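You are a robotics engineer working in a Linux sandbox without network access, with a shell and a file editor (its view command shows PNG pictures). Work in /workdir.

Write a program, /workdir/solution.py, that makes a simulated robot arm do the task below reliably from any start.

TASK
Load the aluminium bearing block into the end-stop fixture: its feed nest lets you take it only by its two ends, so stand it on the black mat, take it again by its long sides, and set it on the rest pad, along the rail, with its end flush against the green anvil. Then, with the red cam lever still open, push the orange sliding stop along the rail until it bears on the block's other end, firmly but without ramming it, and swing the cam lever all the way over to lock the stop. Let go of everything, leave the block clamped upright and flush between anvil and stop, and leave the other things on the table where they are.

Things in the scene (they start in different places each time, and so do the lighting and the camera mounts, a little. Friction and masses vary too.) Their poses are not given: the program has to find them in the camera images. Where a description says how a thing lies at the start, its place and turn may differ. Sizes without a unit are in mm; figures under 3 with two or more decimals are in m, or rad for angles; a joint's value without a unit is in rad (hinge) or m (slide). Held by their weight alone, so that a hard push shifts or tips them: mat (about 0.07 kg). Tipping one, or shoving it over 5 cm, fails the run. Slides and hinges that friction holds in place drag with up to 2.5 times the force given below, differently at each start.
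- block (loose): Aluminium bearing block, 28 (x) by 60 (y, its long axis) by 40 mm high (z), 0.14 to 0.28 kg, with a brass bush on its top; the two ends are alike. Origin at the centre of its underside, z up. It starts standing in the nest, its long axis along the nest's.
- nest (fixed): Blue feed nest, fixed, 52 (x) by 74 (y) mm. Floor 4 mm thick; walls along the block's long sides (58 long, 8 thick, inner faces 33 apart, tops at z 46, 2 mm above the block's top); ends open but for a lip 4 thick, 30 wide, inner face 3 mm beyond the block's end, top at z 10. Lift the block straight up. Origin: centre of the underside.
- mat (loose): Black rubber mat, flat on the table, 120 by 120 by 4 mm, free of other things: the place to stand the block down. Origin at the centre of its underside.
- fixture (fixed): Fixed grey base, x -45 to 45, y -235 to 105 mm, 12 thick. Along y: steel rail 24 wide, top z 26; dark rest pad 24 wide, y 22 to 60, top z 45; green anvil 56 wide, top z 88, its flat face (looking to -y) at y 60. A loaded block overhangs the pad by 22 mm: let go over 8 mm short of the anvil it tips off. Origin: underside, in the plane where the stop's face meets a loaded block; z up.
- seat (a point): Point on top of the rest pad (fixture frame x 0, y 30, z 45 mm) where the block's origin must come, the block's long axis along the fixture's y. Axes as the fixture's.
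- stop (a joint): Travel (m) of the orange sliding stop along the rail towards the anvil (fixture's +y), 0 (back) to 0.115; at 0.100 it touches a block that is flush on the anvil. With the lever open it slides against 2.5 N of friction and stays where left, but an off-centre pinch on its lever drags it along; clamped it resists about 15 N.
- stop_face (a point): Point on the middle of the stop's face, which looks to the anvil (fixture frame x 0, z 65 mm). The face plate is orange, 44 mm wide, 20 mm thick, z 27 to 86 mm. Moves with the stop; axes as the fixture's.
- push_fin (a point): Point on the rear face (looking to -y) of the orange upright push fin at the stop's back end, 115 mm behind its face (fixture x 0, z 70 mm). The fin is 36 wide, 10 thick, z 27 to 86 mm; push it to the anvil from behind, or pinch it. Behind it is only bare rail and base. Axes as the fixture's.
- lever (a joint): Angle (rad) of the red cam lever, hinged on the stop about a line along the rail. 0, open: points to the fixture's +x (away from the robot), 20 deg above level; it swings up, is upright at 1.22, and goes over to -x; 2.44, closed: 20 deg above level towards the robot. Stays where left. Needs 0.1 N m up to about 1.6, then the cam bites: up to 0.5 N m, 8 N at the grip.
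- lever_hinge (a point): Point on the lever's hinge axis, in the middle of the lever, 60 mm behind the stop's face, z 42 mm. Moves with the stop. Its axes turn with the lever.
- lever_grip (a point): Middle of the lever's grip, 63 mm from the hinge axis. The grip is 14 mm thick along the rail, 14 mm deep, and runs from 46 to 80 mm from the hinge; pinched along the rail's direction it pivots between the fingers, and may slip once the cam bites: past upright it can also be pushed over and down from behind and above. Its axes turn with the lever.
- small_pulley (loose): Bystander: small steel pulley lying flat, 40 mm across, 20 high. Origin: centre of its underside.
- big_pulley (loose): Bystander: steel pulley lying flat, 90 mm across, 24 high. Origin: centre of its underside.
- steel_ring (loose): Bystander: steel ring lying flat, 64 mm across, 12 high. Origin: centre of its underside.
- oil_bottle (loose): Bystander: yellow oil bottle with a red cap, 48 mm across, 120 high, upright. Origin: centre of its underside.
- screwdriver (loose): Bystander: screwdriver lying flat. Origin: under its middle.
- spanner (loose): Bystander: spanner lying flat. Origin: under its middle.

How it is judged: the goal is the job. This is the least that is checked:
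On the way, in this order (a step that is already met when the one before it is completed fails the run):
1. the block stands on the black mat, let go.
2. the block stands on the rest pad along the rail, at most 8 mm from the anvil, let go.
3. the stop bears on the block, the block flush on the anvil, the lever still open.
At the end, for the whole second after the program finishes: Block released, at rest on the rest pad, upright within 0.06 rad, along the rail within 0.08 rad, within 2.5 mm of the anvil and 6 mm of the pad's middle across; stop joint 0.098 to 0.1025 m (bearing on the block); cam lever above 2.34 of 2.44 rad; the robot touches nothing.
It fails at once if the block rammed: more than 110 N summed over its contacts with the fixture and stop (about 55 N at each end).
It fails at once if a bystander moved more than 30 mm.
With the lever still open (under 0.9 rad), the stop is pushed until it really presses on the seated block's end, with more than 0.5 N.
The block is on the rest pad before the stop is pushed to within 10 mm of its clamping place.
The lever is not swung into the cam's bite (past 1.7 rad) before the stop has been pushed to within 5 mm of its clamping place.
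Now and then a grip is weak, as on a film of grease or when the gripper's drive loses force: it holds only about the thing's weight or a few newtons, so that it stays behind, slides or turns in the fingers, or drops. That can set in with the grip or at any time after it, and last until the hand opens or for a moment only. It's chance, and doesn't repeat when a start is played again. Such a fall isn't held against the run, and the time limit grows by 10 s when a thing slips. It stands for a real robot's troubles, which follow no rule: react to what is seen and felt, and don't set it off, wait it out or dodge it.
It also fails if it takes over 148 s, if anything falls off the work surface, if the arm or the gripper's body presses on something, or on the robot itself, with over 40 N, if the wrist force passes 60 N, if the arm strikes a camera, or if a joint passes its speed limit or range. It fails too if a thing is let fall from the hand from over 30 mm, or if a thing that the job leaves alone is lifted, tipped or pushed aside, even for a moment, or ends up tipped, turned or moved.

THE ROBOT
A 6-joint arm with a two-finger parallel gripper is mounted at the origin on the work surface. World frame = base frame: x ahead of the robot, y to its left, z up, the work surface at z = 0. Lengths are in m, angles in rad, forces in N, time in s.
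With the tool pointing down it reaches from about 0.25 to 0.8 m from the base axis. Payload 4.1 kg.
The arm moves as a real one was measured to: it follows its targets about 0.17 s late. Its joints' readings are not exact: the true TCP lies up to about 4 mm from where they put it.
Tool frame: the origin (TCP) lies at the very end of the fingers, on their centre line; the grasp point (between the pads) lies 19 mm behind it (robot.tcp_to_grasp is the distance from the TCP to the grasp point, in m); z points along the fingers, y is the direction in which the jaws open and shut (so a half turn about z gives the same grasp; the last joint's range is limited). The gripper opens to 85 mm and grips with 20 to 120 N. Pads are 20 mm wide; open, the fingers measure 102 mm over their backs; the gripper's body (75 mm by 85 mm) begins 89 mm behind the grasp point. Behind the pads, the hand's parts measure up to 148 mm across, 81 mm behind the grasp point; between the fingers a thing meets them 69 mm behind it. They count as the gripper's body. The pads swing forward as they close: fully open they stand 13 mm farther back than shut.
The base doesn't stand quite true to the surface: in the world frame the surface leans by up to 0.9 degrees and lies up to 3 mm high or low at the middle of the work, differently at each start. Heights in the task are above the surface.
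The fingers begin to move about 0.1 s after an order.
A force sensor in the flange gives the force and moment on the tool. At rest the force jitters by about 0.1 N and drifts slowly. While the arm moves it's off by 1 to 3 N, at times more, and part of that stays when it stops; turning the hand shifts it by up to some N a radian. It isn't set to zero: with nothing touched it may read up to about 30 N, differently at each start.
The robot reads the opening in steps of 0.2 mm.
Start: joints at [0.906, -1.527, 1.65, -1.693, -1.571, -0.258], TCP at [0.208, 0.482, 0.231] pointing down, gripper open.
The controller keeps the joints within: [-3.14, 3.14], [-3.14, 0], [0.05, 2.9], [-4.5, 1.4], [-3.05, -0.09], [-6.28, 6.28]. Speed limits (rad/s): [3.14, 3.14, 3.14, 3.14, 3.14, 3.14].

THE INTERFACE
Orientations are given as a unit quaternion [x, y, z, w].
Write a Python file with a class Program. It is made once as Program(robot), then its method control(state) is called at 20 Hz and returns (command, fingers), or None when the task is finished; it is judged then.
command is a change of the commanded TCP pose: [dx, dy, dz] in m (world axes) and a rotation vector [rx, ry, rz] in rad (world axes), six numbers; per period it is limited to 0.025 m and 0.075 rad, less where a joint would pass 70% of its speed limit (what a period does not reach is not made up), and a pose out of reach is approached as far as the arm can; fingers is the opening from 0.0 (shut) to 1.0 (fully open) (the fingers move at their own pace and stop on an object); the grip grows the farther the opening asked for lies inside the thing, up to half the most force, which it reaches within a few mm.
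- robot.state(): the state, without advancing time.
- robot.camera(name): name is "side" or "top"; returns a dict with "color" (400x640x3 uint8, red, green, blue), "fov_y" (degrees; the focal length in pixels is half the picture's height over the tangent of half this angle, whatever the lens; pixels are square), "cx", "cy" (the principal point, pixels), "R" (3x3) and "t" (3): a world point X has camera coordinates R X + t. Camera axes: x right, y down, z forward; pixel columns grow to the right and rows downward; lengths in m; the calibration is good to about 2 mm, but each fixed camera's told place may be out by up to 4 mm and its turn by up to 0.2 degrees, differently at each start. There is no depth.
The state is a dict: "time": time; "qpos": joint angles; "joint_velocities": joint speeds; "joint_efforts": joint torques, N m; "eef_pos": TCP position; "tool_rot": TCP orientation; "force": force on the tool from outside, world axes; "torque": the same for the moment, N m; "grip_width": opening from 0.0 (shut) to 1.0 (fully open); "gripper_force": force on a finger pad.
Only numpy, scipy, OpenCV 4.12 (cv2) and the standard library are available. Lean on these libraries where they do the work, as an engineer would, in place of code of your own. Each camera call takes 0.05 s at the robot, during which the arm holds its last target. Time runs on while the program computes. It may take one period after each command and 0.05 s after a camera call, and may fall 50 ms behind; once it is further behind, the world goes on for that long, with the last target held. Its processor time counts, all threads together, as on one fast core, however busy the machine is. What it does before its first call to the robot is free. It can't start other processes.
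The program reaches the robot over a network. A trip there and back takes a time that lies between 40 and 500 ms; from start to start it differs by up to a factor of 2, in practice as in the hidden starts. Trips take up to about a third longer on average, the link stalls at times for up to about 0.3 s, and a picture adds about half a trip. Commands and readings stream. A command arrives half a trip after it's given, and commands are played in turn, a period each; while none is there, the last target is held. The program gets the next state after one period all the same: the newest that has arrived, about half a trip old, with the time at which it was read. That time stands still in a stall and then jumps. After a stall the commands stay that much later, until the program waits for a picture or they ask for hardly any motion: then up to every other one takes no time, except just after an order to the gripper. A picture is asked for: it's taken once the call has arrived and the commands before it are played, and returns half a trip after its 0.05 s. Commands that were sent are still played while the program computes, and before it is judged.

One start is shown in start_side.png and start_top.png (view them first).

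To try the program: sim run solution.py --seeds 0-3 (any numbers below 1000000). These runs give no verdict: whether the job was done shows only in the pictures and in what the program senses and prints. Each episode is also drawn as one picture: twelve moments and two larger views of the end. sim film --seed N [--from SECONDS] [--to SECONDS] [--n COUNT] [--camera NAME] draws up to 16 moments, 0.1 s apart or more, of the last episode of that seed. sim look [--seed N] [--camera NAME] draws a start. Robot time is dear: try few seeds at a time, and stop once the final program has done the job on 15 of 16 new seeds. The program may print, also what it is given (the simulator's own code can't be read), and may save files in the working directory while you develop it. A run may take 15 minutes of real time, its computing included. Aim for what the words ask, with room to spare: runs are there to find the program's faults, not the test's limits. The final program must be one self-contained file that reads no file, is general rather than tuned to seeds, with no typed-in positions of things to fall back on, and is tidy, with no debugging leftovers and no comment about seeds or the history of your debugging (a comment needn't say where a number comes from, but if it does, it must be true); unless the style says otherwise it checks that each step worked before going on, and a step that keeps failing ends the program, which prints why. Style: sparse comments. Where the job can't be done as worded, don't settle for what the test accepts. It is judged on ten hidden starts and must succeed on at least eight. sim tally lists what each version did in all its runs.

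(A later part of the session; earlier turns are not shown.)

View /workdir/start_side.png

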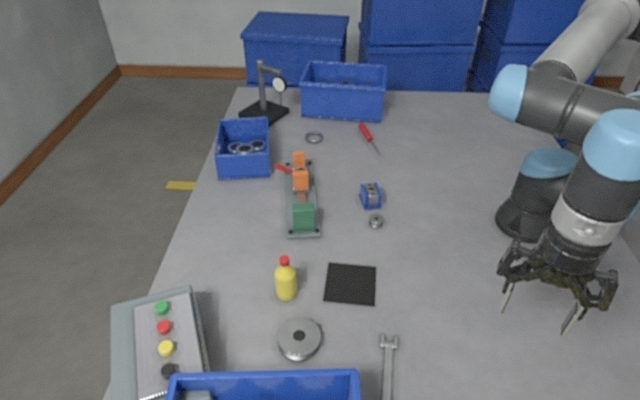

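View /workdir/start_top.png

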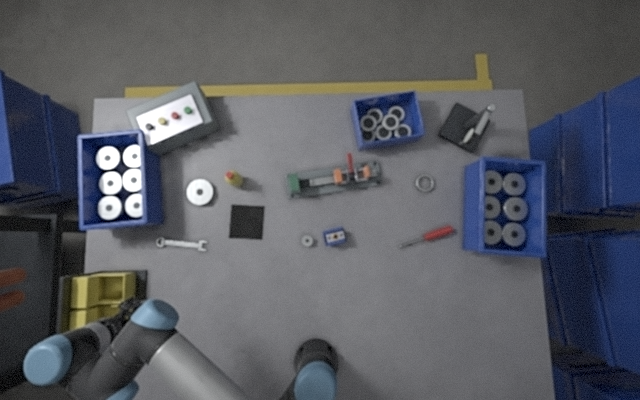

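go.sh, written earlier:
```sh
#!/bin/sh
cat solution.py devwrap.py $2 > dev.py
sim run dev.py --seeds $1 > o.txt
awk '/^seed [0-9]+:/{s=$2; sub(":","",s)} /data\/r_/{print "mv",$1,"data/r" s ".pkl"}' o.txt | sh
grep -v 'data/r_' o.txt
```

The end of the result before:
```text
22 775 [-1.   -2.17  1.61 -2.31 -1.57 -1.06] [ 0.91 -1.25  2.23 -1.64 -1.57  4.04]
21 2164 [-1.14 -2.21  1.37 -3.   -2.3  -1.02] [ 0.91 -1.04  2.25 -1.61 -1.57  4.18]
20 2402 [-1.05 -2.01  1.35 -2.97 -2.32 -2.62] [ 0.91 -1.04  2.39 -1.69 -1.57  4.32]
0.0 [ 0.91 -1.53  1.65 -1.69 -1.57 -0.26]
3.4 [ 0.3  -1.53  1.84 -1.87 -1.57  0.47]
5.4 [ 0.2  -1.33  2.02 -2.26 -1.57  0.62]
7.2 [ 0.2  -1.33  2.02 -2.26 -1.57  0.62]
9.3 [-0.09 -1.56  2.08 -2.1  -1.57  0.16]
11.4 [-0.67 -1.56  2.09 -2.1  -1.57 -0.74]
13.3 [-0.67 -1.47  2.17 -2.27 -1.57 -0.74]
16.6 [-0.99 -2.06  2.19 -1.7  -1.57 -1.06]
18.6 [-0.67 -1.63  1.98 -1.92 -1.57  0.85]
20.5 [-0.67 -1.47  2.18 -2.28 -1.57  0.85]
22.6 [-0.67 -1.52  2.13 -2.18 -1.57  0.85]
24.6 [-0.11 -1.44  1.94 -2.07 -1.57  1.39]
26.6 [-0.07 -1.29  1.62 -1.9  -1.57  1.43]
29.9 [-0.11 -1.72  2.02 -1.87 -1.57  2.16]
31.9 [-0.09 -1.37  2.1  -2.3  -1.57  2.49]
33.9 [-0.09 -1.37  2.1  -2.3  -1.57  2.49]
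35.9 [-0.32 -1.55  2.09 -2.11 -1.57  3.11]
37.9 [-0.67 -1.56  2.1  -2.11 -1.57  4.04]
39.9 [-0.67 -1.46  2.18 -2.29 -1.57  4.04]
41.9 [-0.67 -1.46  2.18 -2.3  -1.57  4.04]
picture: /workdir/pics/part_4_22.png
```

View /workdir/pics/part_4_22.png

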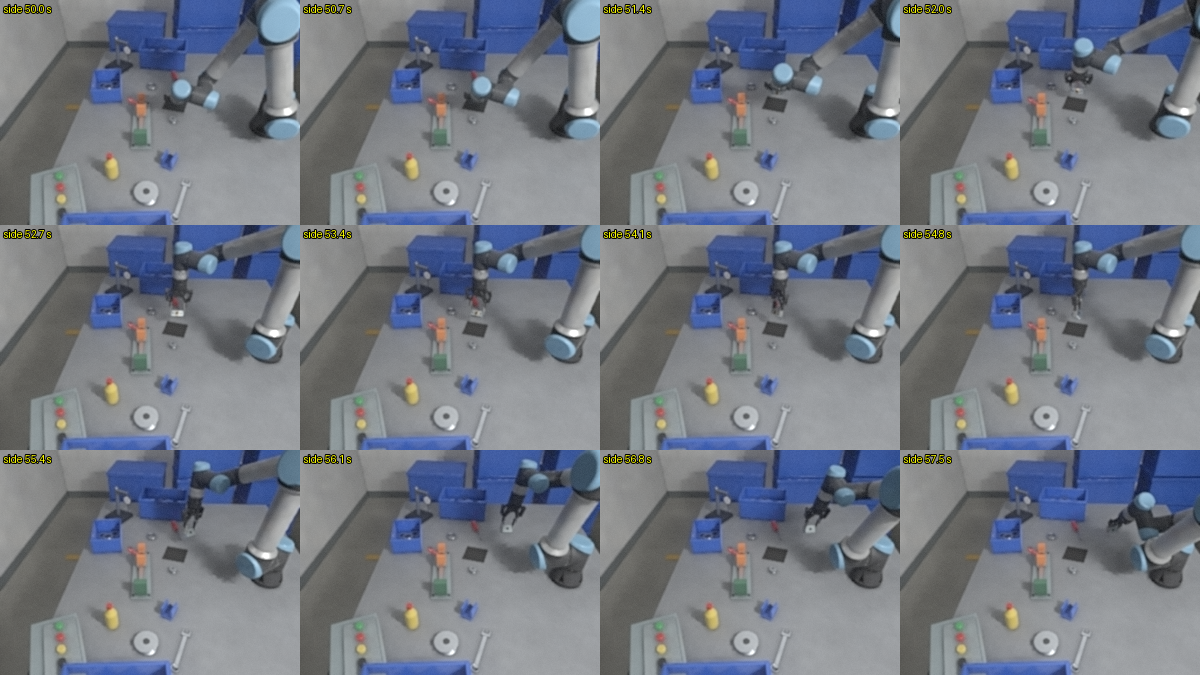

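```bash
cd /workdir; python3 - <<'E'
from ed import *
rep('''        return np.linalg.norm(spin) + 0.35 * abs(self.state["qpos"][5] - spin[2])
''','''        wound = abs(self.state["qpos"][5] - spin[2])
        return np.linalg.norm(spin) + 0.35 * wound + max(wound - 3.5, 0)
''')
rep('''        distance = np.linalg.norm(p - start)
''','''        if abs(spin[2]) > 0.3 > np.hypot(*spin[:2]) and abs(self.state["qpos"][5] - spin[2]) > 5:
            spin -= 2 * np.pi * unit(spin)  # the other way round, to stay within the last joint's range
        distance = np.linalg.norm(p - start)
''')
rep('''            yield from self.step()
        return (yield from self.mean_force())
''','''            yield from self.step()
        force = yield from self.mean_force()
        if np.linalg.norm(self.state["eef_pos"] - self.p) > 0.03:
            raise Failure("the arm did not get where it was sent")
        return force
''')
rep("abs(y) < 0.4\n","abs(y) < 0.46\n")
rep('''        if not at_rest(block, ground)[1]:
            level = [axis for axis in block.R.T if abs(axis[2]) < 0.5]
            tilted = [resting(turn(axis * a) @ block.R) for axis in level for a in np.arange(-0.7, 0.75, 0.1)]
            block = min((pose for pose in tilted if at_rest(pose, ground)[1]), key=error, default=block)
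''','''        if self.in_doubt:
            level = [axis for axis in block.R.T if abs(axis[2]) < 0.5]
            tilted = [resting(turn(axis * a) @ block.R) for axis in level for a in np.arange(-0.7, 0.75, 0.1) if abs(a) > 0.15]
            block = min((pose for pose in [block] + tilted if at_rest(pose, ground)[1]), key=error, default=block)
''')
rep('''    def held_block(''','''    def cluttered(self, pose, half):
        """Whether the first picture shows more than bare table or mat in a patch (half sizes in mm)."""
        grey = cv2.GaussianBlur(self.near(pose.p, self.first)[0].plan(pose, half).mean(2), (0, 0), 1)
        return np.ptp(grey) > 0.17

    def held_block(''')
rep('''    def grip_axis(self, block, axes):''','''    def bystander_near(self, block, axis):
        """Whether something may lie where the fingers come down beside a block that is on the bare table."""
        if block.p[2] - half_height(block.R) > 2 * MM:
            return False
        frame = Pose(tool_frame(block.R[:, axis]), at_height(block.p, 0.015))
        reach = BLOCK_SIZE[axis] / MM / 2 + 14
        return any(self.scene.cluttered(Pose(frame.R, point(frame, 0, y, 0)), (16, 12)) for y in (-reach, reach))

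    def grip_axis(self, block, axes):''')
rep("        return max(level, key=lambda k: min(self.hand_room(block, k, UP), 5 * MM))","        return max(level, key=lambda k: (min(self.hand_room(block, k, UP), 5 * MM), not self.bystander_near(block, k)))")
rep('''            room = self.hand_room(block, pivot, lean) > (5 if self.on_mat(block) else 15) * MM
            if bush_side_known and room and wrist_is_free(block.p, lean) and not self.scene.in_doubt:
''','''            room = self.hand_room(block, pivot, lean) > 5 * MM and wrist_is_free(block.p, lean)
            if bush_side_known and room and self.on_mat(block):
''')
between("        if self.scene.in_doubt:\n            above","        yield from arm.move(tcp, speed=0.2)",'''        if self.scene.in_doubt or self.bystander_near(block, axis):
            tcp = yield from self.feel_down(tcp, block, tight=self.hand_room(block, axis, back) < MM)
''')
rep('''    def route(self''','''    def feel_down(self, tcp, block, tight):
        """Lowers the open fingers around the block by touch; returns how far they get."""
        arm = self.arm
        above = tcp + UP * (half_height(block.R) + 4 * MM)
        if tight:
            above[2] = max(above[2], *(b.corners[:, 2].max() + 4 * MM for b in self.scene.boxes_around(block.p)))
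        yield from arm.move(above, speed=0.2)
        if not (yield from arm.probe(tcp, (yield from arm.settle()), 6, (2.4 if tcp[0] > 0.52 else 1.5) * MM, 0.006)):
            return tcp
        if arm.state["eef_pos"][2] > tcp[2] + 10 * MM:
            yield from arm.move(at_height(arm.p, TRAVEL_HEIGHT))
            raise Setback("something is in the fingers' way")
        return arm.state["eef_pos"] + UP * 2 * MM

    def route(self''')
rep("if stood_on_mat and upright(block) and self.grip_axis(block, [0, 1]) == 0:","if stood_on_mat and upright(block) and not scene.in_doubt and self.grip_axis(block, [0, 1]) == 0:")
rep('''            yield from arm.move(arm.p + across * ((goal.p - seen) @ across))
''','''            yield from arm.move(arm.p + across * ((goal.p - seen) @ across))
        elif not self.took_back:
            print("the block is not seen to hang straight: back to the mat")
            self.took_back = True
            yield from arm.move(arm.p - along * 10 * MM, speed=0.05)
            yield from self.put_on_mat(held, Pose(goal.R, point(self.scene.mat, *ON_MAT)))
            return None
''')
between("    def to_mat(","    def to_pad(",'''    def to_mat(self, block, goal, axis, back):
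        return (yield from self.put_on_mat((yield from self.take(block, axis, back)), goal))

    def put_on_mat(self, held, goal):
        """Returns the tool's pose as it let go."""
        arm = self.arm
        tcp = yield from self.carry(held, goal)
        yield from self.set_down(tcp[2], (yield from arm.settle()))
        left = Pose(arm.R, arm.p)
        yield from arm.release(arm.holding + 25 * MM)
        return left

''')
rep("        self.bias = np.zeros(3)","        self.took_back = False\n        self.bias = np.zeros(3)")
save()
E
cat > t10.py <<'E'
from t7 import *
import time
for s,k in ((24,1),(26,2),(26,3),(26,4),(20,2),(21,2),(22,2),(23,1),(27,2)):
    d,P,H=load(s); S=Scene(P[0]); S.views=P[k]; S.read_travel(); lk,tr=d['tracks'][k-1]; t=time.process_time(); b=S.find_block([Pose(*l) for l in lk],tr)
    G=Program(None); G.scene=S
    print(s,k,within(S.fixture,b.p),b.R[2],S.in_doubt,'%.1fs'%(time.process_time()-t),[(G.bystander_near(b,a),'%.0f'%(1e3*G.hand_room(b,a,UP))) for a in range(3) if abs(b.R[2,a])<.5],G.plan_for_mat(b)[1:])
d,P,H=load(19); S=Scene(P[0]); S.views=P[2]; b=S.stray_block([np.array([.57,.09,0])]); print(within(S.fixture,b.p),b.R[2])
E
OMP_NUM_THREADS=1 python3 t10.py
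```

```text
24 1 [-265.55 -140.02   14.  ] [-1.  0.  0.] False 0.3s [(True, '61'), (False, '54')] (2, array([0., 0., 1.]))
26 2 [ -6.7  -17.21  49.87] [-0.39 -0.    0.92] True 0.2s [(False, '24'), (False, '0')] (1, array([0., 0., 1.]))
26 3 [ 2.71 -0.1  53.97] [-0.   -0.3  -0.96] True 1.2s [(False, '9'), (False, '13')] (0, array([0., 0., 1.]))
26 4 [-24.67 -12.83  35.87] [-0.39  0.   -0.92] True 1.1s [(False, '10'), (False, '0')] (1, array([0., 0., 1.]))
20 2 [-89.63   5.33  14.  ] [-1.  0.  0.] False 0.3s [(False, '26'), (True, '33')] (1, array([0., 0., 1.]))
21 2 [-104.04   11.34   14.  ] [-1.  0.  0.] False 0.3s [(False, '37'), (False, '35')] (1, array([0., 0., 1.]))
22 2 [-107.95   31.23   14.  ] [ 1.  0. -0.] False 0.3s [(False, '53'), (False, '30')] (1, array([0., 0., 1.]))
23 1 [-106.51  -53.16   14.  ] [-1.  0.  0.] False 0.3s [(False, '55'), (False, '31')] (1, array([0., 0., 1.]))
27 2 [-82.94  19.36  14.  ] [-1.  0.  0.] False 0.3s [(False, '34'), (True, '20')] (1, array([0., 0., 1.]))
[ 8.65 25.17 68.24] [ 0.3  -0.    0.96]
```

```bash
cd /workdir; python3 - <<'E'
from ed import *
rep("and whether it would stay so.","and how far (mm) it is from tipping.")
rep("(0, 0), True) > -2","(0, 0), True)")
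rep('''            block = min((pose for pose in [block] + tilted if at_rest(pose, ground)[1]), key=error, default=block)
''','''            steady = [pose for pose in tilted if at_rest(pose, ground)[1] > 5] + [block] * (at_rest(block, ground)[1] > -3)
            block = min(steady, key=error, default=block)
''')
save()
E
OMP_NUM_THREADS=1 python3 t10.py; ./go.sh 22,24,26,28 drop.py | grep -v "read_\|probe\|drawn\|calib"
```

```text
24 1 [-265.55 -140.02   14.  ] [-1.  0.  0.] False 0.3s [(True, '61'), (False, '54')] (2, array([0., 0., 1.]))
26 2 [  2.15 -16.9   46.  ] [0. 0. 1.] True 0.2s [(False, '20'), (False, '0')] (0, array([0., 0., 1.]))
26 3 [ 7.84  6.82 65.  ] [-0.  0. -1.] True 1.2s [(False, '20'), (False, '16')] (1, array([0., 0., 1.]))
26 4 [-13.27 -21.89  46.  ] [-0.  0. -1.] True 1.2s [(False, '20'), (False, '0')] (0, array([0., 0., 1.]))
20 2 [-89.63   5.33  14.  ] [-1.  0.  0.] False 0.3s [(False, '26'), (True, '33')] (1, array([0., 0., 1.]))
21 2 [-104.04   11.34   14.  ] [-1.  0.  0.] False 0.3s [(False, '37'), (False, '35')] (1, array([0., 0., 1.]))
22 2 [-107.95   31.23   14.  ] [ 1.  0. -0.] False 0.3s [(False, '53'), (False, '30')] (1, array([0., 0., 1.]))
23 1 [-106.51  -53.16   14.  ] [-1.  0.  0.] False 0.3s [(False, '55'), (False, '31')] (1, array([0., 0., 1.]))
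27 2 [-82.94  19.36  14.  ] [-1.  0.  0.] False 0.3s [(False, '34'), (True, '20')] (1, array([0., 0., 1.]))
[ 3.58 26.75 65.  ] [0. 0. 1.]
seed 22: ran (96.35 s, 1.38 s of it while the program computed)
  peaks (forces smoothed over 0.04 s; joint_speed as a share of its limit): {'wrist_N': 30.6, 'joint_speed': 0.5}
  printed:
      6.8 grip 57.5 45.3
    setback at 8 s: the grip was lost
     10.0 find_block [466.9 232.3  24. ] fix [-119.1  176.6   24. ] yaw -0.489 up [0. 0. 1.]
     15.6 grip 57.5 45.1
     24.6 find_block [ 429.4 -171.6   24. ] fix [-184.7 -223.7   24. ] yaw 0.021 up [0. 0. 1.]
     31.1 grip 25.5 44.2
    DROP ('x', -31.228320648762775)
    setback at 35 s: the grip was lost
     37.0 stray_block STRAY
     37.0 find_block [505.4  72.6  20. ] fix [-91.8  14.6  20. ] yaw -0.467 up [0. 0. 1.]
     52.2 grip 25.5 43.0
     55.0 held_block [-2.  24.6 90. ]
     64.3 find_block [597.4  92.7  65. ] fix [ 1.4 28.3 65. ] yaw 0.035 up [0. 0. 1.]
     76.2 push_stop [  0.  -60.2  42. ]
     79.2 grip 13.3 11.7
     93.5 find_block [597.3  93.9  65. ] fix [ 1.4 29.5 65. ] yaw 0.027 up [0. 0. 1.]
    done: the block is clamped
seed 24: ran (108.62 s, 1.83 s of it while the program computed)
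  peaks (forces smoothed over 0.04 s; joint_speed as a share of its limit): {'wrist_N': 27.55, 'joint_speed': 0.67}
  printed:
      7.7 grip 57.5 43.9
    DROP ('t', 9.25187512750185)
    setback at 10 s: the grip was lost
     12.0 stray_block STRAY
     12.0 find_block [378.2 -41.2  14. ] fix [-265.6 -140.    14. ] yaw -0.723 up [-1.  0.  0.]
     20.2 grip 37.4 38.2
     29.7 stray_block STRAY
     29.7 find_block [481.1 128.   18. ] fix [-162.1   28.9   18. ] yaw -1.558 up [ 1.  0. -0.]
     38.4 grip 57.5 44.1
     54.7 find_block [477.1 125.3  24. ] fix [-166.1   26.1   24. ] yaw 1.554 up [0. 0. 1.]
     61.7 grip 25.5 45.5
     66.1 held_block [-0.9 32.4 90. ]
     76.8 find_block [644.7 129.3  65. ] fix [ 1.6 29.5 65. ] yaw 0.027 up [0. 0. 1.]
     87.7 push_stop [ -0. -66.  42.]
     91.1 grip 13.3 12.0
    105.2 find_block [644.9 129.5  65. ] fix [ 1.7 29.7 65. ] yaw 0.021 up [0. 0. 1.]
    done: the block is clamped
seed 26: ran (105.95 s, 1.36 s of it while the program computed)
  peaks (forces smoothed over 0.04 s; joint_speed as a share of its limit): {'wrist_N': 38.05, 'joint_speed': 0.5}
  printed:
      7.2 grip 57.5 44.5
     16.3 find_block [ 417.9 -164.7   24. ] fix [-141.7 -122.6   24. ] yaw -0.014 up [0. 0. 1.]
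     23.6 grip 25.5 43.4
    DROP ('x', -2.3327832392226924)
    setback at 27 s: the grip was lost
     29.1 stray_block STRAY
     29.1 find_block [550.4 -39.8  46. ] fix [  4.8 -14.4  46. ] yaw -0.018 up [0. 0. 1.]
     43.4 grip 25.5 42.7
     52.2 find_block [ 416.3 -165.6   24. ] fix [-143.4 -123.3   24. ] yaw 0.003 up [0. 0. 1.]
     58.5 grip 25.5 43.5
     62.3 held_block [ 0.6 22.8 90. ]
     72.7 find_block [540.7   2.1  65. ] fix [ 0.1 28.4 65. ] yaw -0.012 up [0. 0. 1.]
     84.6 push_stop [ -0.  -60.1  42. ]
     87.9 grip 13.3 12.1
    102.6 find_block [540.9   2.8  65. ] fix [ 0.4 29.1 65. ] yaw 0.026 up [0. 0. 1.]
    done: the block is clamped
seed 28: ran (68.75 s, 0.89 s of it while the program computed)
  peaks (forces smoothed over 0.04 s; joint_speed as a share of its limit): {'wrist_N': 23.07, 'joint_speed': 0.43}
  printed:
      7.4 grip 57.5 49.0
     16.4 find_block [390.6 209.6  24. ] fix [-281.7    3.3   24. ] yaw 0.025 up [0. 0. 1.]
     23.4 grip 25.5 45.5
    DROP ('t', 26.974792900919933)
     27.1 held_block [-2.8 28.7 90. ]
     37.4 find_block [676.  199.1  65. ] fix [ 2.7 29.9 65. ] yaw 0.023 up [0. 0. 1.]
     49.5 push_stop [  0. -60.  42.]
     52.5 grip 13.3 11.9
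     65.6 find_block [675.9 199.1  65. ] fix [ 2.6 29.9 65. ] yaw 0.030 up [0. 0. 1.]
    done: the block is clamped
4 run
```

```bash
cd /workdir; python3 - <<'E'
from ed import *
between("        end = self.state[\"time\"] + 1.2\n","    def turning_cost(",'''        start = self.state["time"]
        while self.state["time"] < start + 3.5:
            slack = 8 * MM if self.state["time"] > start + 1.2 else 0.7 * MM
            still = np.abs(self.state["joint_velocities"]).max() < 0.01
            if still and np.linalg.norm(self.state["eef_pos"] - self.p) < slack:
                break
            yield from self.step()
        if np.linalg.norm(self.state["eef_pos"] - self.p) > 0.03:
            raise Failure("the arm did not get where it was sent")
        forces = []
        for _ in range(3):
            yield from self.step()
            forces.append(self.state["force"])
        return np.mean(forces, axis=0)

''')
rep('end = self.state["time"] + 1.6','end = self.state["time"] + 2')
rep('''        yield from arm.pause(0.9)
        force = (zero - (yield from arm.mean_force())) @ along
''','''        force = (zero - (yield from arm.settle())) @ along
''')
rep("home - along * 9 * MM, speed","home - along * 11 * MM, speed")
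rep("excess < -9 * MM","excess < -10 * MM")
rep('''            yield from arm.wait(0.2)
            yield from arm.pause(0.8)
            yield from arm.release(26 * MM)
''','''            yield from arm.settle()
            yield from arm.release(26 * MM)
''')
rep('''            yield from arm.wait(0.2)
            yield from arm.grip(14 * MM, 14)
''','''            yield from arm.wait(0.3)
            yield from arm.grip(14 * MM, 14)
''')
import ed
ed.s=ed.s.replace("angle - 0.3","angle - 0.4")
rep('''        zero = yield from arm.settle()
        yield from arm.follow([push_at''','''        zero = yield from arm.settle()
        yield from arm.pause(0.3)
        if arm.width > 8 * MM and arm.state["gripper_force"] > 5:
            raise Setback("the lever is still between the fingers")
        yield from arm.follow([push_at''')
rep('''        if np.linalg.norm(in_the_cam - zero) < 28:
            yield from arm.probe(end, in_the_cam, 10, max(sag, 1.5 * MM) + 2.2 * MM, 0.003)
''','''        return (np.linalg.norm(in_the_cam - zero) > 28
                or (yield from arm.probe(end, in_the_cam, 10, max(sag, 1.5 * MM) + 2.2 * MM, 0.003)))
''')
rep('''"""Pinches the lever up to just past upright, then pushes it over and down with the shut fingers."""''','''"""Pinches the lever up past upright, pushes it down with the shut fingers, and tells if its end was felt."""''')
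rep("            yield from self.attempt(self.swing_lever(hinge))","            felt_end = yield from self.attempt(self.swing_lever(hinge))")
rep("scene.lever > LOCKED - 0.09","scene.lever > LOCKED - (0.11 if felt_end else 0.04)")
rep("CLAMPED - 2 * MM:","CLAMPED - 2.5 * MM:")
between("    greens = blobs(","    return least_bad(options, \"fixture\")",'''    options = []
    for level in (0.8, 1, 1.3):
        greens = blobs((g - (r + b) / 2 > 0.05 * level * (g + 0.3)) & (g > r + 0.04), 700, 6000)
        oranges = blobs((r - b > 0.13 * level * (r + 0.3)) & (g - b > 0.04 * r) & (r - g > 0.11 * r), 200, 3500)
        for (anvil, *_), (fin, *_) in itertools.product(greens, oranges):
            length, along = np.linalg.norm(anvil - fin), unit(anvil - fin)
            miss = min(np.linalg.norm(fin + 0.1 * along - plate) for plate, *_ in oranges)
            if 0.16 < length < 0.32 and miss < 0.02:
                options.append((miss, [*(anvil - 0.075 * along), heading(along) - np.pi / 2, 0.285 - length]))
''')
rep("import copy\n","import copy\nimport itertools\n")
rep("BLANK = [","TIPPED_BLOCK = [")
rep("shape = BLANK if","shape = TIPPED_BLOCK if")
save()
E
cat > t12.py <<'E'
from t7 import *
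import glob
for s in range(29):
    try: d,P,H=load(s)
    except Exception: continue
    S=Scene(P[0]); print(s,S.fixture.p[:2]*1e3,'%.1f %.2f'%(S.travel*1e3,S.lever),(np.array(spot_fixture(P[0][0]))[[0,1,3]]-np.r_[S.fixture.p[:2],S.travel])*1e3,len(S.bottles),[np.round((m[1][1]-m[1][0])[:2]*1e3) for m in S.marks])
E
OMP_NUM_THREADS=1 python3 t12.py; awk 'length>120{print FILENAME": "FNR": "length}' solution.py; sed -n '/^class Scene/,$p' solution.py
```

```text
0 [598.87  93.78] 44.3 0.28 [ 1.34 -2.    4.2 ] 1 [array([-6., -1.]), array([-4.,  3.]), array([-5., -0.])]
1 [656.35  82.4 ] 14.2 0.02 [-7.02 -1.19  3.66] 1 [array([ 4., -4.]), array([ 3., -7.]), array([ 5., -3.])]
2 [636.98 139.7 ] 24.1 0.25 [-2.84 -3.05  6.67] 1 [array([-1.,  1.]), array([1., 8.]), array([0., 6.])]
3 [649.85  75.3 ] 9.7 0.07 [-2.8  -2.28  5.18] 1 [array([-1.,  0.]), array([-0.,  6.]), array([-1.,  7.])]
4 [646.54 102.4 ] 16.5 0.18 [-3.26 -2.36  5.42] 1 [array([-1., -5.]), array([-1., -7.]), array([-1., -3.])]
5 [539.49 153.41] 24.2 0.24 [-2.16 -4.22  7.11] 1 [array([0., 1.]), array([2., 7.]), array([0., 3.])]
6 [ 546.25 -101.82] 28.6 0.14 [-0.47 -1.12  7.52] 1 [array([0., 1.]), array([ 0., -0.]), array([-1.,  2.])]
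7 [609.61  60.17] 46.4 0.20 [-3.19 -3.1   4.44] 1 [array([-0.,  1.]), array([-0.,  2.]), array([ 0., 10.])]
8 [617.25  36.54] 1.1 0.27 [-1.24 -3.29  9.12] 1 [array([-2., -2.]), array([-1., -5.]), array([-2.,  1.])]
9 [578.54   8.85] 41.3 0.29 [-1.11 -1.71  5.76] 1 [array([-3., 10.]), array([-2., 10.]), array([ 0., 11.])]
10 [599.41 205.12] 41.1 0.30 [ 0.54 -3.58  3.04] 1 [array([-2.,  4.]), array([-1.,  7.]), array([-3.,  3.])]
11 [640.87  98.59] 43.3 0.08 [-7.09 -2.41  6.06] 1 [array([8., 1.]), array([9., 2.]), array([9., 4.])]
12 [654.9  214.77] 47.3 0.08 [-2.87 -1.35  2.37] 1 [array([ 4., -4.]), array([ 3., -6.]), array([ 3., -1.])]
14 [597.27 -71.84] 8.1 0.29 [-4.54 -2.48  5.93] 1 [array([ 4., -4.]), array([5., 1.]), array([5., 0.])]
15 [600.19  47.51] 15.4 0.12 [-1.43 -2.97  5.92] 1 [array([-3.,  2.]), array([-1.,  4.]), array([-2., 11.])]
17 [580.18  81.2 ] 31.2 0.18 [-4.59 -0.97  3.5 ] 1 [array([ 5., -9.]), array([ 6., -6.]), array([ 5., -7.])]
19 [572.39  64.05] 44.5 0.27 [-1.63 -3.05  2.26] 1 [array([-2.,  0.]), array([0., 4.]), array([-1.,  2.])]
20 [625.39 174.69] 30.8 0.28 [-4.24 -4.51  6.63] 1 [array([5., 0.]), array([4., 1.]), array([4., 0.])]
21 [636.49  23.91] 8.0 0.18 [ 1.11 -1.32  5.85] 1 [array([-8., -2.]), array([-6., -3.]), array([-6., -2.])]
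22 [598.01  64.37] 2.5 0.25 [-4.75 -3.11  3.83] 1 [array([-1.,  2.]), array([-1.,  3.]), array([0., 3.])]
23 [546.88 124.57] 35.9 0.11 [-1.05 -3.16  4.07] 1 [array([-1., -2.]), array([-1., -0.]), array([ 2., -3.])]
24 [643.26  99.77] 11.4 0.04 [-5.43 -2.77  4.36] 1 [array([  5., -14.]), array([ 6., -8.]), array([ 5., -9.])]
25 [528.4  149.88] 48.0 0.22 [-2.28 -1.09  2.56] 1 [array([2., 1.]), array([-1., -3.]), array([2., 3.])]
26 [543.99 -26.08] 43.1 0.17 [-4.59 -2.44  7.61] 1 [array([7., 4.]), array([7., 5.]), array([9., 6.])]
27 [630.08  41.8 ] 45.9 0.14 [-2.66 -2.72  4.46] 1 [array([-4., -1.]), array([-4.,  3.]), array([-3.,  5.])]
28 [669.51 169.87] 25.8 0.31 [-3.13 -5.26  4.95] 2 [array([ 2., -6.]), array([ 1., -2.]), array([3., 0.])]
solution.py: 474: 123
solution.py: 530: 122
solution.py: 541: 127
solution.py: 542: 123
solution.py: 811: 124
solution.py: 897: 121
class Scene:
    """What the cameras show, in a frame that both agree on and in which the table lies at z = 0."""

    def __init__(self, views):
        self.first = self.views = views
        self.marks = []
        self.in_doubt = False  # whether the block was last found fallen against the nest or the fixture
        top = views[0]
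        self.lever = 0
        self.fixture, (self.travel,) = self.survey(
            lambda p: fixture_boxes(*p, self.lever), spot_fixture(top), [MM], ("anvil", "stop"), 0.07)
        loaded = NEST + placed(BLOCK, EYE, np.array(IN_NEST) * MM)
        self.nest, _ = self.survey(lambda p: loaded, spot_nest(top), [], ("nest",), 0.5)
        self.mat, _ = self.survey(lambda p: MAT, spot_mat(top), [], ("mat",), 1)
        self.bottles = spot_bottles(top, self.fixture)
        self.read_lever()

    def survey(self, boxes, start, steps, focus, grey_weight):
        """Fits a thing in each view, and notes how far each camera sees it from the agreed place."""
        def model(p):
            return placed(boxes(p[3:]), *on_table(*p[:3]))

        steps = [MM, MM, 0.01, *steps]
        top = fit(self.views[:1], model, start, steps, focus, grey_weight)
        side = fit(self.views[1:], model, top, steps, focus, grey_weight)
        if np.linalg.norm((side - top)[:2]) > 0.025 or abs(side[2] - top[2]) > 0.15:
            side = top
        p = top.copy()
        p[:3] += (side - top)[:3] * (0.5, 0, 0.5)  # the side camera confuses y with height
        self.marks.append((p[:2], [at_height(q - p, 0) for q in (top, side)]))
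        return on_table(*p[:3]), p[3:]

    def near(self, p, views=None):
        """The views, brought to agree around a point."""
        weights = [1 / (np.linalg.norm(place - p[:2]) + 0.02) ** 3 for place, _ in self.marks]
        offsets = np.average([offsets for _, offsets in self.marks], axis=0, weights=weights)
        return [view.shifted(offset) for view, offset in zip(views or self.views, offsets)]

    def fixed_boxes(self):
        return (placed(fixture_boxes(self.travel, self.lever), *self.fixture)
                + placed(NEST, *self.nest) + placed(MAT, *self.mat))

    def read_travel(self):
        top, _ = self.near(self.fixture.p)
        self.travel, = fit([top], lambda p: placed(fixture_boxes(p[0], self.lever), *self.fixture),
                           [self.travel], [MM], ("stop",), 0.05, 2)

    def read_lever(self):
        _, side = self.near(self.fixture.p)
        angles = np.arange(-0.1, LOCKED + 0.1, 0.03)
        rays = np.array([np.outer(np.arange(35, 78, 4) * MM, lever_turn(a)[:, 0]) for a in angles])
        r, g, b = cv2.split(side.sample((rays + hinge_at(self.travel)) @ self.fixture.R.T + self.fixture.p))
        reddest = angles[np.mean(np.minimum(r - g - 1.5 * np.abs(g - b), 0.5), axis=1).argmax()]
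        self.lever, = fit([side], lambda p: placed(fixture_boxes(self.travel, p[0]), *self.fixture),
                          [reddest], [0.02], ("lever",), 0.2, 2)

    def boxes_around(self, p):
        return [b for b in self.fixed_boxes() if clearance(p[None], [b]) < 0.06]

    def cluttered(self, pose, half):
        """Whether the first picture shows more than bare table or mat in a patch (half sizes in mm)."""
        grey = cv2.GaussianBlur(self.near(pose.p, self.first)[0].plan(pose, half).mean(2), (0, 0), 1)
        return np.ptp(grey) > 0.17

    def held_block(self, side, centre):
        """Where the side camera sees a block that is held along the rail, close to centre; else None."""
        _, side = self.near(centre, [side, side])
        score, face = spot_top_face(side, centre + UP * 0.02, [self.fixture.R], 14)
        if score < 0.42:
            return None
        p = fit([side], lambda p: placed(BLOCK, face.R, at_height(p, centre[2])), face.p[:2],
                [MM, MM], ("bush", "hole"), 1, 2)
        return at_height(p, centre[2])

    def find_block(self, likely, track):
        """Looks for the block in the likely poses, then along the track that it was carried."""
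        self.in_doubt = False
        for guess in likely:
            block = upright(guess) and self.standing_block(guess)
            if block:
                return block
        return self.stray_block(track)

    def standing_block(self, guess):
        """The block's pose if it stands close to the guess, else None."""
        top, side = self.near(guess.p)
        score, face = spot_top_face(top, guess.p + UP * 0.02, yawed(guess.R, np.arange(-0.4, 0.41, 0.1)), 18)
        if score < 0.6 or not shows_bush(top, face):
            return None
        around = self.boxes_around(guess.p)

        def boxes(x, y, yaw):
            return around + placed(BLOCK, turn(UP * yaw), np.array([x, y, guess.p[2]]))

        x, y, yaw = fit([top], lambda p: boxes(*p), [*face.p[:2], heading(face.R[:, 0])], [MM, MM, 0.02], ("block",), 1, 2)
        score, face = spot_top_face(side, at_height([x, y], face.p[2]), [turn(UP * yaw)], 28)
        if score > 0.55:
            if np.hypot(*(face.p[:2] - (x, y))) > 14 * MM:  # it stands at another height
                return None
            x = (x + fit([side], lambda p: boxes(*p, yaw), face.p[:2], [MM, MM], ("bush", "hole"), 1, 2)[0]) / 2
        return Pose(turn(UP * yaw), np.array([x, y, guess.p[2]]))

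    def newcomers(self, track):
        """Points near the track where something bright and of the block's size has turned up, the plainest first."""
        now, before = (views[0].work_area(0.04).mean(2) for views in (self.views, self.first))
        ground = cv2.medianBlur(np.uint8(np.clip(now, 0, 2.5) * 100), 51) / 100
        gain = cv2.GaussianBlur(np.minimum(now - before, now - ground).clip(-0.02, 0.5), (0, 0), 5)
        places = work_point(np.moveaxis(np.indices(gain.shape), 0, -1))
        away, _ = KDTree(np.array(track)[:, :2]).query(places[::5, ::5])
        gain *= np.exp(-(cv2.resize(away, gain.shape[::-1]) / 0.17) ** 2) * (places[..., 0] > PARK_X + 0.05)
        peaks = (gain == cv2.dilate(gain, np.ones((35, 35)))) & (gain > 0.015)
        return [at_height(p, 0.04) for p in places[peaks][np.argsort(-gain[peaks])[:3]]]

    def sight_stray(self, track):
        """A point on the line of sight to a dropped block's uppermost face, and its turn if that is the top."""
        spots = self.newcomers(track)
        for p in spots + [at_height(p, 0.05) for p in track[:0:-10]]:
            top, before = self.near(p)[0], self.near(p, self.first)[0]
            score, face = spot_top_face(top, p, yawed(EYE, np.arange(0, np.pi, 0.2)), 35)
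            if score > 0.62 and spot_top_face(before, face.p, [face.R], 4)[0] < 0.5:
                return face.p, face.R if shows_bush(top, face) else None
        if not spots:
            raise Failure("the block is not to be seen")
        return spots[0], None

    def stray_block(self, track):
        """Finds a dropped block, on whichever face it lies."""
        spot, bush_up = self.sight_stray(track)
        shape = TIPPED_BLOCK if bush_up is None else BLOCK
        views, around = self.near(spot), self.boxes_around(spot)
        ground = [b for b in around if b.part != "lever"]
        self.in_doubt = clearance(spot[None], [b for b in ground if b.part != "mat"]) < 0.04
        region = placed([box("region", (-36, 36), (-36, 36), (-25, 25))], EYE, spot)

        def resting(R):
            """The block at rest with the middle of its uppermost face on the line of sight."""
            k = np.abs(R[2]).argmax()
            rim, ray, p = R[:, k] * np.sign(R[2, k]) * BLOCK_SIZE[k] / 2, spot - views[0].eye, spot
            for _ in range(2):
                pose, _ = at_rest(Pose(R, p), ground)
                p = spot + ray * (pose.p[2] + rim[2] - spot[2]) / ray[2] - rim
            return Pose(R, p)

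        def error(pose):
            boxes = around + placed(shape, *pose)
            return sum(np.sum(np.log1p(Match(v, boxes, region, 1).miss(boxes) ** 2 / 0.01)) for v in views)

        def refined(pose):
            def moved(p):
                return Pose(turn(UP * p[2]) @ pose.R, pose.p + at_height(p, 0))
            p = fit(views[:1], lambda p: around + placed(shape, *moved(p)), np.zeros(3), [MM, MM, 0.03], ("block",), 1, 2)
            return at_rest(moved(p), ground)[0]

        if bush_up is None:
            rests = (turn(EYE[0] * np.pi / 2), turn(EYE[1] * np.pi / 2), turn(EYE[1] * np.pi))
            guesses = [min(map(resting, yawed(R, np.arange(0, np.pi, 0.25))), key=error) for R in rests]
        else:
            guesses = [resting(bush_up)]
        block = min(map(refined, guesses), key=error)
        if self.in_doubt:
            level = [axis for axis in block.R.T if abs(axis[2]) < 0.5]
            tilted = [resting(turn(axis * a) @ block.R) for axis in level for a in np.arange(-0.7, 0.75, 0.1) if abs(a) > 0.15]
            steady = [pose for pose in tilted if at_rest(pose, ground)[1] > 5] + [block] * (at_rest(block, ground)[1] > -3)
            block = min(steady, key=error, default=block)
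        return self.with_bush(block) if bush_up is None and abs(block.R[2, 2]) < 0.7 else block

    def with_bush(self, block):
        """A tipped block's pose, turned about if need be: its top is the face with the bush, or else the hidden one."""
        def evidence(R):
            middle, total = block.p + R[:, 2] * 0.02, 0
            for view in self.near(block.p):
                if unit(view.eye - middle) @ R[:, 2] > 0.3:
                    score, face = spot_top_face(view, middle, [R], 7)
                    total += score - 0.5 if shows_bush(view, face) else -0.2
            return total

        return Pose(max(block.R, block.R * (-1, 1, -1), key=evidence), block.p)


# ---------------------------------------------------------------- motion

FULL_OPEN = 85 * MM
FINGER_WIDTH, FINGER_THICKNESS = 20 * MM, 7.5 * MM
GRIP_RATE = 12.5 / MM  # N of grip per m by which the opening asked for lies inside the thing


def tool_frame(jaws, back=UP):
    """The tool's orientation with the jaws along one direction and the wrist towards another."""
    y = unit(jaws - (jaws @ back) * back)
    return np.column_stack([np.cross(y, -back), y, -back])


def pad_setback(opening):
    """How far the finger tips stand behind the TCP."""
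    return np.interp(opening / MM, [20, 40, 60, 85], [0, 1.5, 5, 13]) * MM


def opening_for(size, force):
    return size + 0.2 * MM - force / GRIP_RATE


class Arm:
    """Motions as generators: each yield ends a period, with p, R and opening as its targets."""

    def __init__(self, state):
        self.state = state
        self.p = np.array(state["eef_pos"])
        self.R = Rotation.from_quat(state["tool_rot"]).as_matrix()
        self.opening = FULL_OPEN
        self.holding = None
        self.empty_readings = 0
        self.track = []  # where the hand has been during the last grip

    @property
    def width(self):
        return self.state["grip_width"] * FULL_OPEN

    def step(self):
        yield
        if self.holding:
            self.track.append(self.state["eef_pos"])
        empty = self.holding and self.state["gripper_force"] < 1 and self.width < self.holding - 0.7 * MM
        self.empty_readings = self.empty_readings + 1 if empty else 0
        if self.empty_readings > 2:
            raise Setback("the grip was lost")

    def wait(self, seconds):
        for _ in range(round(seconds / PERIOD)):
            yield from self.step()

    def pause(self, seconds):
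        """Waits until the readings are that much newer."""
        end = self.state["time"] + seconds
        while self.state["time"] < end:
            yield from self.step()

    def settle(self):
        """Waits until the arm is seen at its target, or held up short of it; returns the force at rest."""
        start = self.state["time"]
        while self.state["time"] < start + 3.5:
            slack = 8 * MM if self.state["time"] > start + 1.2 else 0.7 * MM
            still = np.abs(self.state["joint_velocities"]).max() < 0.01
            if still and np.linalg.norm(self.state["eef_pos"] - self.p) < slack:
< truncated lines 276-425 >
...in that the arm's coordinates exceed the scene's by offset along one direction."""
        if abs(offset @ direction) < 14 * MM:
            self.bias = self.bias + direction * ((offset - self.bias) @ direction)

    # -------- the block

    def load_block(self):
        scene = self.scene
        block = in_nest = Pose(scene.nest.R, point(scene.nest, *IN_NEST))
        seat = Pose(scene.fixture.R, point(scene.fixture, *ON_PAD))
        stood_on_mat = False
        for _ in range(8):
            if stood_on_mat and upright(block) and not scene.in_doubt and self.grip_axis(block, [0, 1]) == 0:
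                goal = seat
                left = yield from self.attempt(self.to_pad(block, goal))
            else:
                goal, axis, back = self.plan_for_mat(block)
                left = yield from self.attempt(self.to_mat(block, goal, axis, back))
            yield from self.look()
            scene.read_travel()
            block = scene.find_block([goal, block, in_nest], [block.p] + self.arm.track)
            if left and upright(block) and np.linalg.norm(block.p - goal.p) < 15 * MM:
                self.calibrate(left.R[:, 1], left.p - block.p)
            stood_on_mat = stood_on_mat or (self.on_mat(block) and upright(block))
            if stood_on_mat and self.seated(block):
                return block
        raise Failure("the block could not be set on the rest pad")

    def on_mat(self, block):
        return np.abs(within(self.scene.mat, block.p)[:2]).max() < 30

    def seated(self, block, across=3.5, gap=3.0, askew=0.06):
        x, y, z = within(self.scene.fixture, block.p) - ON_PAD
        return (abs(x) < across and abs(y) < gap and abs(z) < 5 and upright(block)
                and abs(block.R[:, 1] @ self.scene.fixture.R[:, 0]) < askew)

    def hand_room(self, block, axis, back):
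        """How far the open hand, set to take the block, stays from the nest and the fixture."""
        R, gap = tool_frame(block.R[:, axis], back), BLOCK_SIZE[axis] / MM / 2
        outline = [(10, gap + 4, 0), (10, gap + 20, 0), (10, gap + 20, 30), (18, gap + 35, 60), (38, 74, 100), (38, 0, 100)]
        points = [point(Pose(R, block.p), i * x, j * y, -z) for x, y, z in outline for i in (-1, 0, 1) for j in (-1, 1)]
        return clearance(np.array(points), [b for b in self.scene.fixed_boxes() if b.part not in ("mat", "base")])

    def bystander_near(self, block, axis):
        """Whether something may lie where the fingers come down beside a block that is on the bare table."""
        if block.p[2] - half_height(block.R) > 2 * MM:
            return False
        frame = Pose(tool_frame(block.R[:, axis]), at_height(block.p, 0.015))
        reach = BLOCK_SIZE[axis] / MM / 2 + 14
        return any(self.scene.cluttered(Pose(frame.R, point(frame, 0, y, 0)), (16, 12)) for y in (-reach, reach))

    def grip_axis(self, block, axes):
        """The first of the block's axes that is about level and leaves the fingers room, or else the roomiest."""
        level = [k for k in axes if abs(block.R[2, k]) < 0.25] or [min(axes, key=lambda k: abs(block.R[2, k]))]
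        return max(level, key=lambda k: (min(self.hand_room(block, k, UP), 5 * MM), not self.bystander_near(block, k)))

    def plan_for_mat(self, block):
        """Goal on the mat, axis to grip across and side to come from. A tipped block is rolled a quarter turn."""
        R = levelled(block.R)
        axis, back = self.grip_axis(block, [1, 0, 2]), UP
        if R[2, 2] > 0.9:
            R = self.scene.fixture.R
        else:
            pivot = 0 if abs(R[2, 1]) > 0.9 else 1
            rising = R[:, 2] if R[2, 2] > -0.9 else R[:, 0]
            lean = unit(UP + rising)
            bush_side_known = abs(rising[1]) > 0.55 or R[2, 2] < -0.9
            room = self.hand_room(block, pivot, lean) > 5 * MM and wrist_is_free(block.p, lean)
            if bush_side_known and room and self.on_mat(block):
                axis, back, R = pivot, lean, turn(np.cross(rising, UP) * np.pi / 2) @ R
            R = turn(-UP * heading(R[:, pivot])) @ R  # shows the side camera the top or the underside
            next_lean = R @ block.R.T @ back if back[2] < 0.9 else R[:, 2]
            if next_lean[1] * self.scene.mat.p[1] > 0:
                R = turn(UP * np.pi) @ R
        return Pose(R, point(self.scene.mat, 0, 0, 4) + UP * half_height(R)), axis, back

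    def take(self, block, axis, back=UP):
        """Grips the block across one of its axes; returns its pose in the tool's frame."""
        arm, size = self.arm, BLOCK_SIZE[axis]
        R = arm.handier(tool_frame(block.R[:, axis], back))
        centre = block.p + self.bias
        depth = 2 * MM if upright(block) else 0 if back[2] > 0.9 else -4 * MM
        tcp = centre - back * (depth + pad_setback(size))
        arm.opening = min(size + 28 * MM, FULL_OPEN)
        yield from arm.move(at_height(tcp, TRAVEL_HEIGHT), tool_frame(R[:, 1]))
        if back[2] < 0.9:
            yield from arm.move(arm.p, R)
        if self.scene.in_doubt or self.bystander_near(block, axis):
            tcp = yield from self.feel_down(tcp, block, tight=self.hand_room(block, axis, back) < MM)
        yield from arm.move(tcp, speed=0.2)
        zero = yield from arm.settle()
        yield from arm.grip(size, FIRM_GRIP)
        sideways = (arm.state["force"] - zero) @ R[:, 1]
        if abs(sideways) > 8:
            yield from arm.move(arm.p + R[:, 1] * np.clip(sideways / 10, -4, 4) * MM)
        return Pose(R.T @ block.R, R.T @ (centre - tcp))

    def feel_down(self, tcp, block, tight):
        """Lowers the open fingers around the block by touch; returns how far they get."""
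        arm = self.arm
        above = tcp + UP * (half_height(block.R) + 4 * MM)
        if tight:
            above[2] = max(above[2], *(b.corners[:, 2].max() + 4 * MM for b in self.scene.boxes_around(block.p)))
        yield from arm.move(above, speed=0.2)
        if not (yield from arm.probe(tcp, (yield from arm.settle()), 6, (2.4 if tcp[0] > 0.52 else 1.5) * MM, 0.006)):
            return tcp
        if arm.state["eef_pos"][2] > tcp[2] + 10 * MM:
            yield from arm.move(at_height(arm.p, TRAVEL_HEIGHT))
            raise Setback("something is in the fingers' way")
        return arm.state["eef_pos"] + UP * 2 * MM

    def route(self, start, goal):
        """Points at which to turn on a low way around the fixture and the bottle, or None if there is none."""
        fixture = self.scene.fixture
        face = (self.scene.travel - CLAMPED) / MM

        def clear(path):
            for p in resampled(path, 5 * MM):
                x, y, _ = within(fixture, p)
                if x > -75 and -275 < y < 130 and not (face + 35 < y < 38 and x < 15):
                    return False
                if any(np.linalg.norm(p[:2] - bottle) < 0.075 for bottle in self.scene.bottles):
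                    return False
            return True

        leave, enter = (point(fixture, min(x, -85), y, 0) for x, y, _ in (within(fixture, start), within(fixture, goal)))
        for turns in [], [enter], [leave], [leave, enter]:
            if clear([at_height(start, 0), *turns, at_height(goal, 0)]):
                return turns

    def carry(self, held, goal):
        """Lifts the held block straight up and brings it over the goal; returns the TCP's place for the goal."""
        arm = self.arm
        R = goal.R @ held.R.T
        if upright(goal) and R[2, 2] < -0.85:
            R = min(R, turn(UP * np.pi) @ R, key=arm.turning_cost)
        tcp = goal.p + self.bias - R @ held.p
        turns = self.route(arm.p - self.bias, goal.p)
        underside = CARRY_HEIGHT if turns is not None else 0.135
        height = max(tcp[2] - goal.p[2] + half_height(goal.R) + underside, arm.p[2] + 0.012)
        yield from arm.move(at_height(arm.p, height), speed=0.12, acceleration=1)
        if min(-arm.R[2, 2], -R[2, 2]) < 0.85:
            yield from arm.move(arm.p + UP * 0.01, tool_frame(arm.R[:, 1]))
        for p in [p + self.bias for p in turns or []] + [tcp]:
            yield from arm.move(at_height(p, arm.p[2]), tool_frame(R[:, 1]), speed=0.25, acceleration=1)
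        yield from arm.move(arm.p, R)
        return tcp

    def descend(self, z):
        """Lowers the block in a light grip, in case it hangs lower than it was taken."""
        arm = self.arm
        arm.opening = opening_for(arm.holding, LIGHT_GRIP)
        yield from arm.wait(0.1)
        yield from arm.move(at_height(arm.p, min(arm.p[2], z)), speed=0.08, acceleration=0.5)

    def set_down(self, z, zero):
        """Lowers the block until it meets what lies at about the TCP height z."""
        yield from self.descend(z + 8 * MM)
        yield from self.arm.probe(at_height(self.arm.p, z - 8 * MM), zero, 5, 4 * MM, 0.008)

    def to_mat(self, block, goal, axis, back):
        return (yield from self.put_on_mat((yield from self.take(block, axis, back)), goal))

    def put_on_mat(self, held, goal):
        """Returns the tool's pose as it let go."""
        arm = self.arm
        tcp = yield from self.carry(held, goal)
        yield from self.set_down(tcp[2], (yield from arm.settle()))
        left = Pose(arm.R, arm.p)
        yield from arm.release(arm.holding + 25 * MM)
        return left

    def to_pad(self, block, goal):
        arm, (across, along, _) = self.arm, goal.R.T
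        held = yield from self.take(block, 0)
        entry = goal.p - along * 10 * MM
        tcp = yield from self.carry(held, Pose(goal.R, entry))
        yield from arm.move(arm.p + along * 6 * MM, speed=0.03)
        zero = yield from arm.settle()
        seen = self.scene.held_block(View(self.robot.camera("side")), entry + arm.p - tcp)
        if seen is not None:
            self.calibrate(across, arm.p - seen)
            yield from arm.move(arm.p + across * ((goal.p - seen) @ across))
        elif not self.took_back:
            print("the block is not seen to hang straight: back to the mat")
            self.took_back = True
            yield from arm.move(arm.p - along * 10 * MM, speed=0.05)
            yield from self.put_on_mat(held, Pose(goal.R, point(self.scene.mat, *ON_MAT)))
            return None
        yield from self.descend(tcp[2] + 10 * MM)
        if (yield from arm.settle())[2] - zero[2] > 5:
            yield from arm.move(arm.p + UP * 6 * MM)
        arm.opening = opening_for(arm.holding, FIRM_GRIP)
        zero = yield from arm.settle()
        if (yield from arm.probe(arm.p + along * 14 * MM, zero, 3.5, 3 * MM, 0.007)):
            flex = (zero - (yield from arm.settle())) @ along * 0.03 * MM
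            yield from arm.move(arm.p + along * ((arm.state["eef_pos"] - arm.p) @ along - flex))
            yield from arm.wait(0.3)
        yield from self.set_down(tcp[2], zero)
        left = Pose(arm.R, arm.p)
        yield from arm.release(50 * MM)
        return left

    # -------- the stop and the lever

    def clamp(self, block):
        scene = self.scene
        scene.read_lever()
        hinge = yield from self.push_stop()
        scene.travel = CLAMPED
        for _ in range(4):
            felt_end = yield from self.attempt(self.swing_lever(hinge))
            yield from self.look()
            block = scene.find_block([block], [block.p])
            scene.read_lever()
            scene.read_travel()
            if not self.seated(block, across=5.5, askew=0.08):
                raise Failure("the block has left its seat")
            if scene.travel < CLAMPED - 2.5 * MM:
                raise Failure("the stop has backed off the block")
            if scene.lever > LOCKED - (0.11 if felt_end else 0.04):
                return
        raise Failure("the lever could not be locked")

    def push_stop(self):
        """Pushes the fin with the shut fingers until the stop bears on the block; returns the lever's hinge."""
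        arm, fixture = self.arm, self.scene.fixture
        along = fixture.R[:, 1]
        home = point(fixture, 0, -115, 68) + self.bias - along * FINGER_THICKNESS
        start = home - along * (CLAMPED - self.scene.travel + 14 * MM)
        arm.opening = 0
        yield from arm.move(at_height(start, TRAVEL_HEIGHT), arm.handier(tool_frame(along)))
        yield from arm.move(start, speed=0.2)
        zero = yield from arm.settle()
        yield from arm.move(home - along * 11 * MM, speed=0.06)
        if not (yield from arm.probe(home + along * 12 * MM, zero, 14, 3.5 * MM, 0.006)):
            raise Failure("the stop did not come to bear on the block")
        force = (zero - (yield from arm.settle())) @ along
        excess = (arm.state["eef_pos"] - home) @ along - force * 0.055 * MM  # less the fingers' flex
        if excess < -10 * MM:
            raise Failure("the stop is stuck short of the block")
        yield from arm.move(arm.p - along * 12 * MM)
        return fixture.p + self.bias + fixture.R @ hinge_at(CLAMPED) + along * excess

    def swing_lever(self, hinge):
        """Pinches the lever up past upright, pushes it down with the shut fingers, and tells if its end was felt."""
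        arm, R = self.arm, self.scene.fixture.R
        across, along, _ = R.T
        hinge = hinge + along * 0.3 * MM  # so that any drag on the stop is towards the block
        angle, past_upright = self.scene.lever, 1.35

        def pinch_at(a):
            return hinge + R @ lever_turn(a) @ (0.064, 0, 0) - UP * 0.012

        def push_at(a):
            return hinge + R @ lever_turn(a) @ (0.065, 0, -0.007) + across * FINGER_WIDTH / 2

        yield from arm.move(at_height(arm.p, max(arm.p[2], 0.135)))
        tool = arm.handier(tool_frame(along))
        if angle < 1.1:
            arm.opening = 32 * MM
            yield from arm.move(at_height(pinch_at(angle), 0.135), tool)
            yield from arm.move(pinch_at(angle), speed=0.2)
            yield from arm.wait(0.3)
            yield from arm.grip(14 * MM, 14)
            yield from arm.follow([pinch_at(a) for a in np.linspace(angle, past_upright, 20)], 0.04)
            yield from arm.settle()
            yield from arm.release(26 * MM)
            angle = past_upright
            yield from arm.move(push_at(angle - 0.4))
            yield from arm.fingers(0)
        else:
            arm.opening = 0
            yield from arm.move(at_height(push_at(angle - 0.4), 0.135), tool)
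            yield from arm.move(push_at(angle - 0.4), speed=0.1)
        zero = yield from arm.settle()
        yield from arm.pause(0.3)
        if arm.width > 8 * MM and arm.state["gripper_force"] > 5:
            raise Setback("the lever is still between the fingers")
        yield from arm.follow([push_at(a) for a in np.linspace(angle - 0.4, LOCKED - 0.15, 30)], 0.03)
        in_the_cam = yield from arm.settle()
        end = push_at(LOCKED + 0.2)
        sag = (arm.p - arm.state["eef_pos"]) @ unit(end - arm.p)
        return (np.linalg.norm(in_the_cam - zero) > 28
                or (yield from arm.probe(end, in_the_cam, 10, max(sag, 1.5 * MM) + 2.2 * MM, 0.003)))
```

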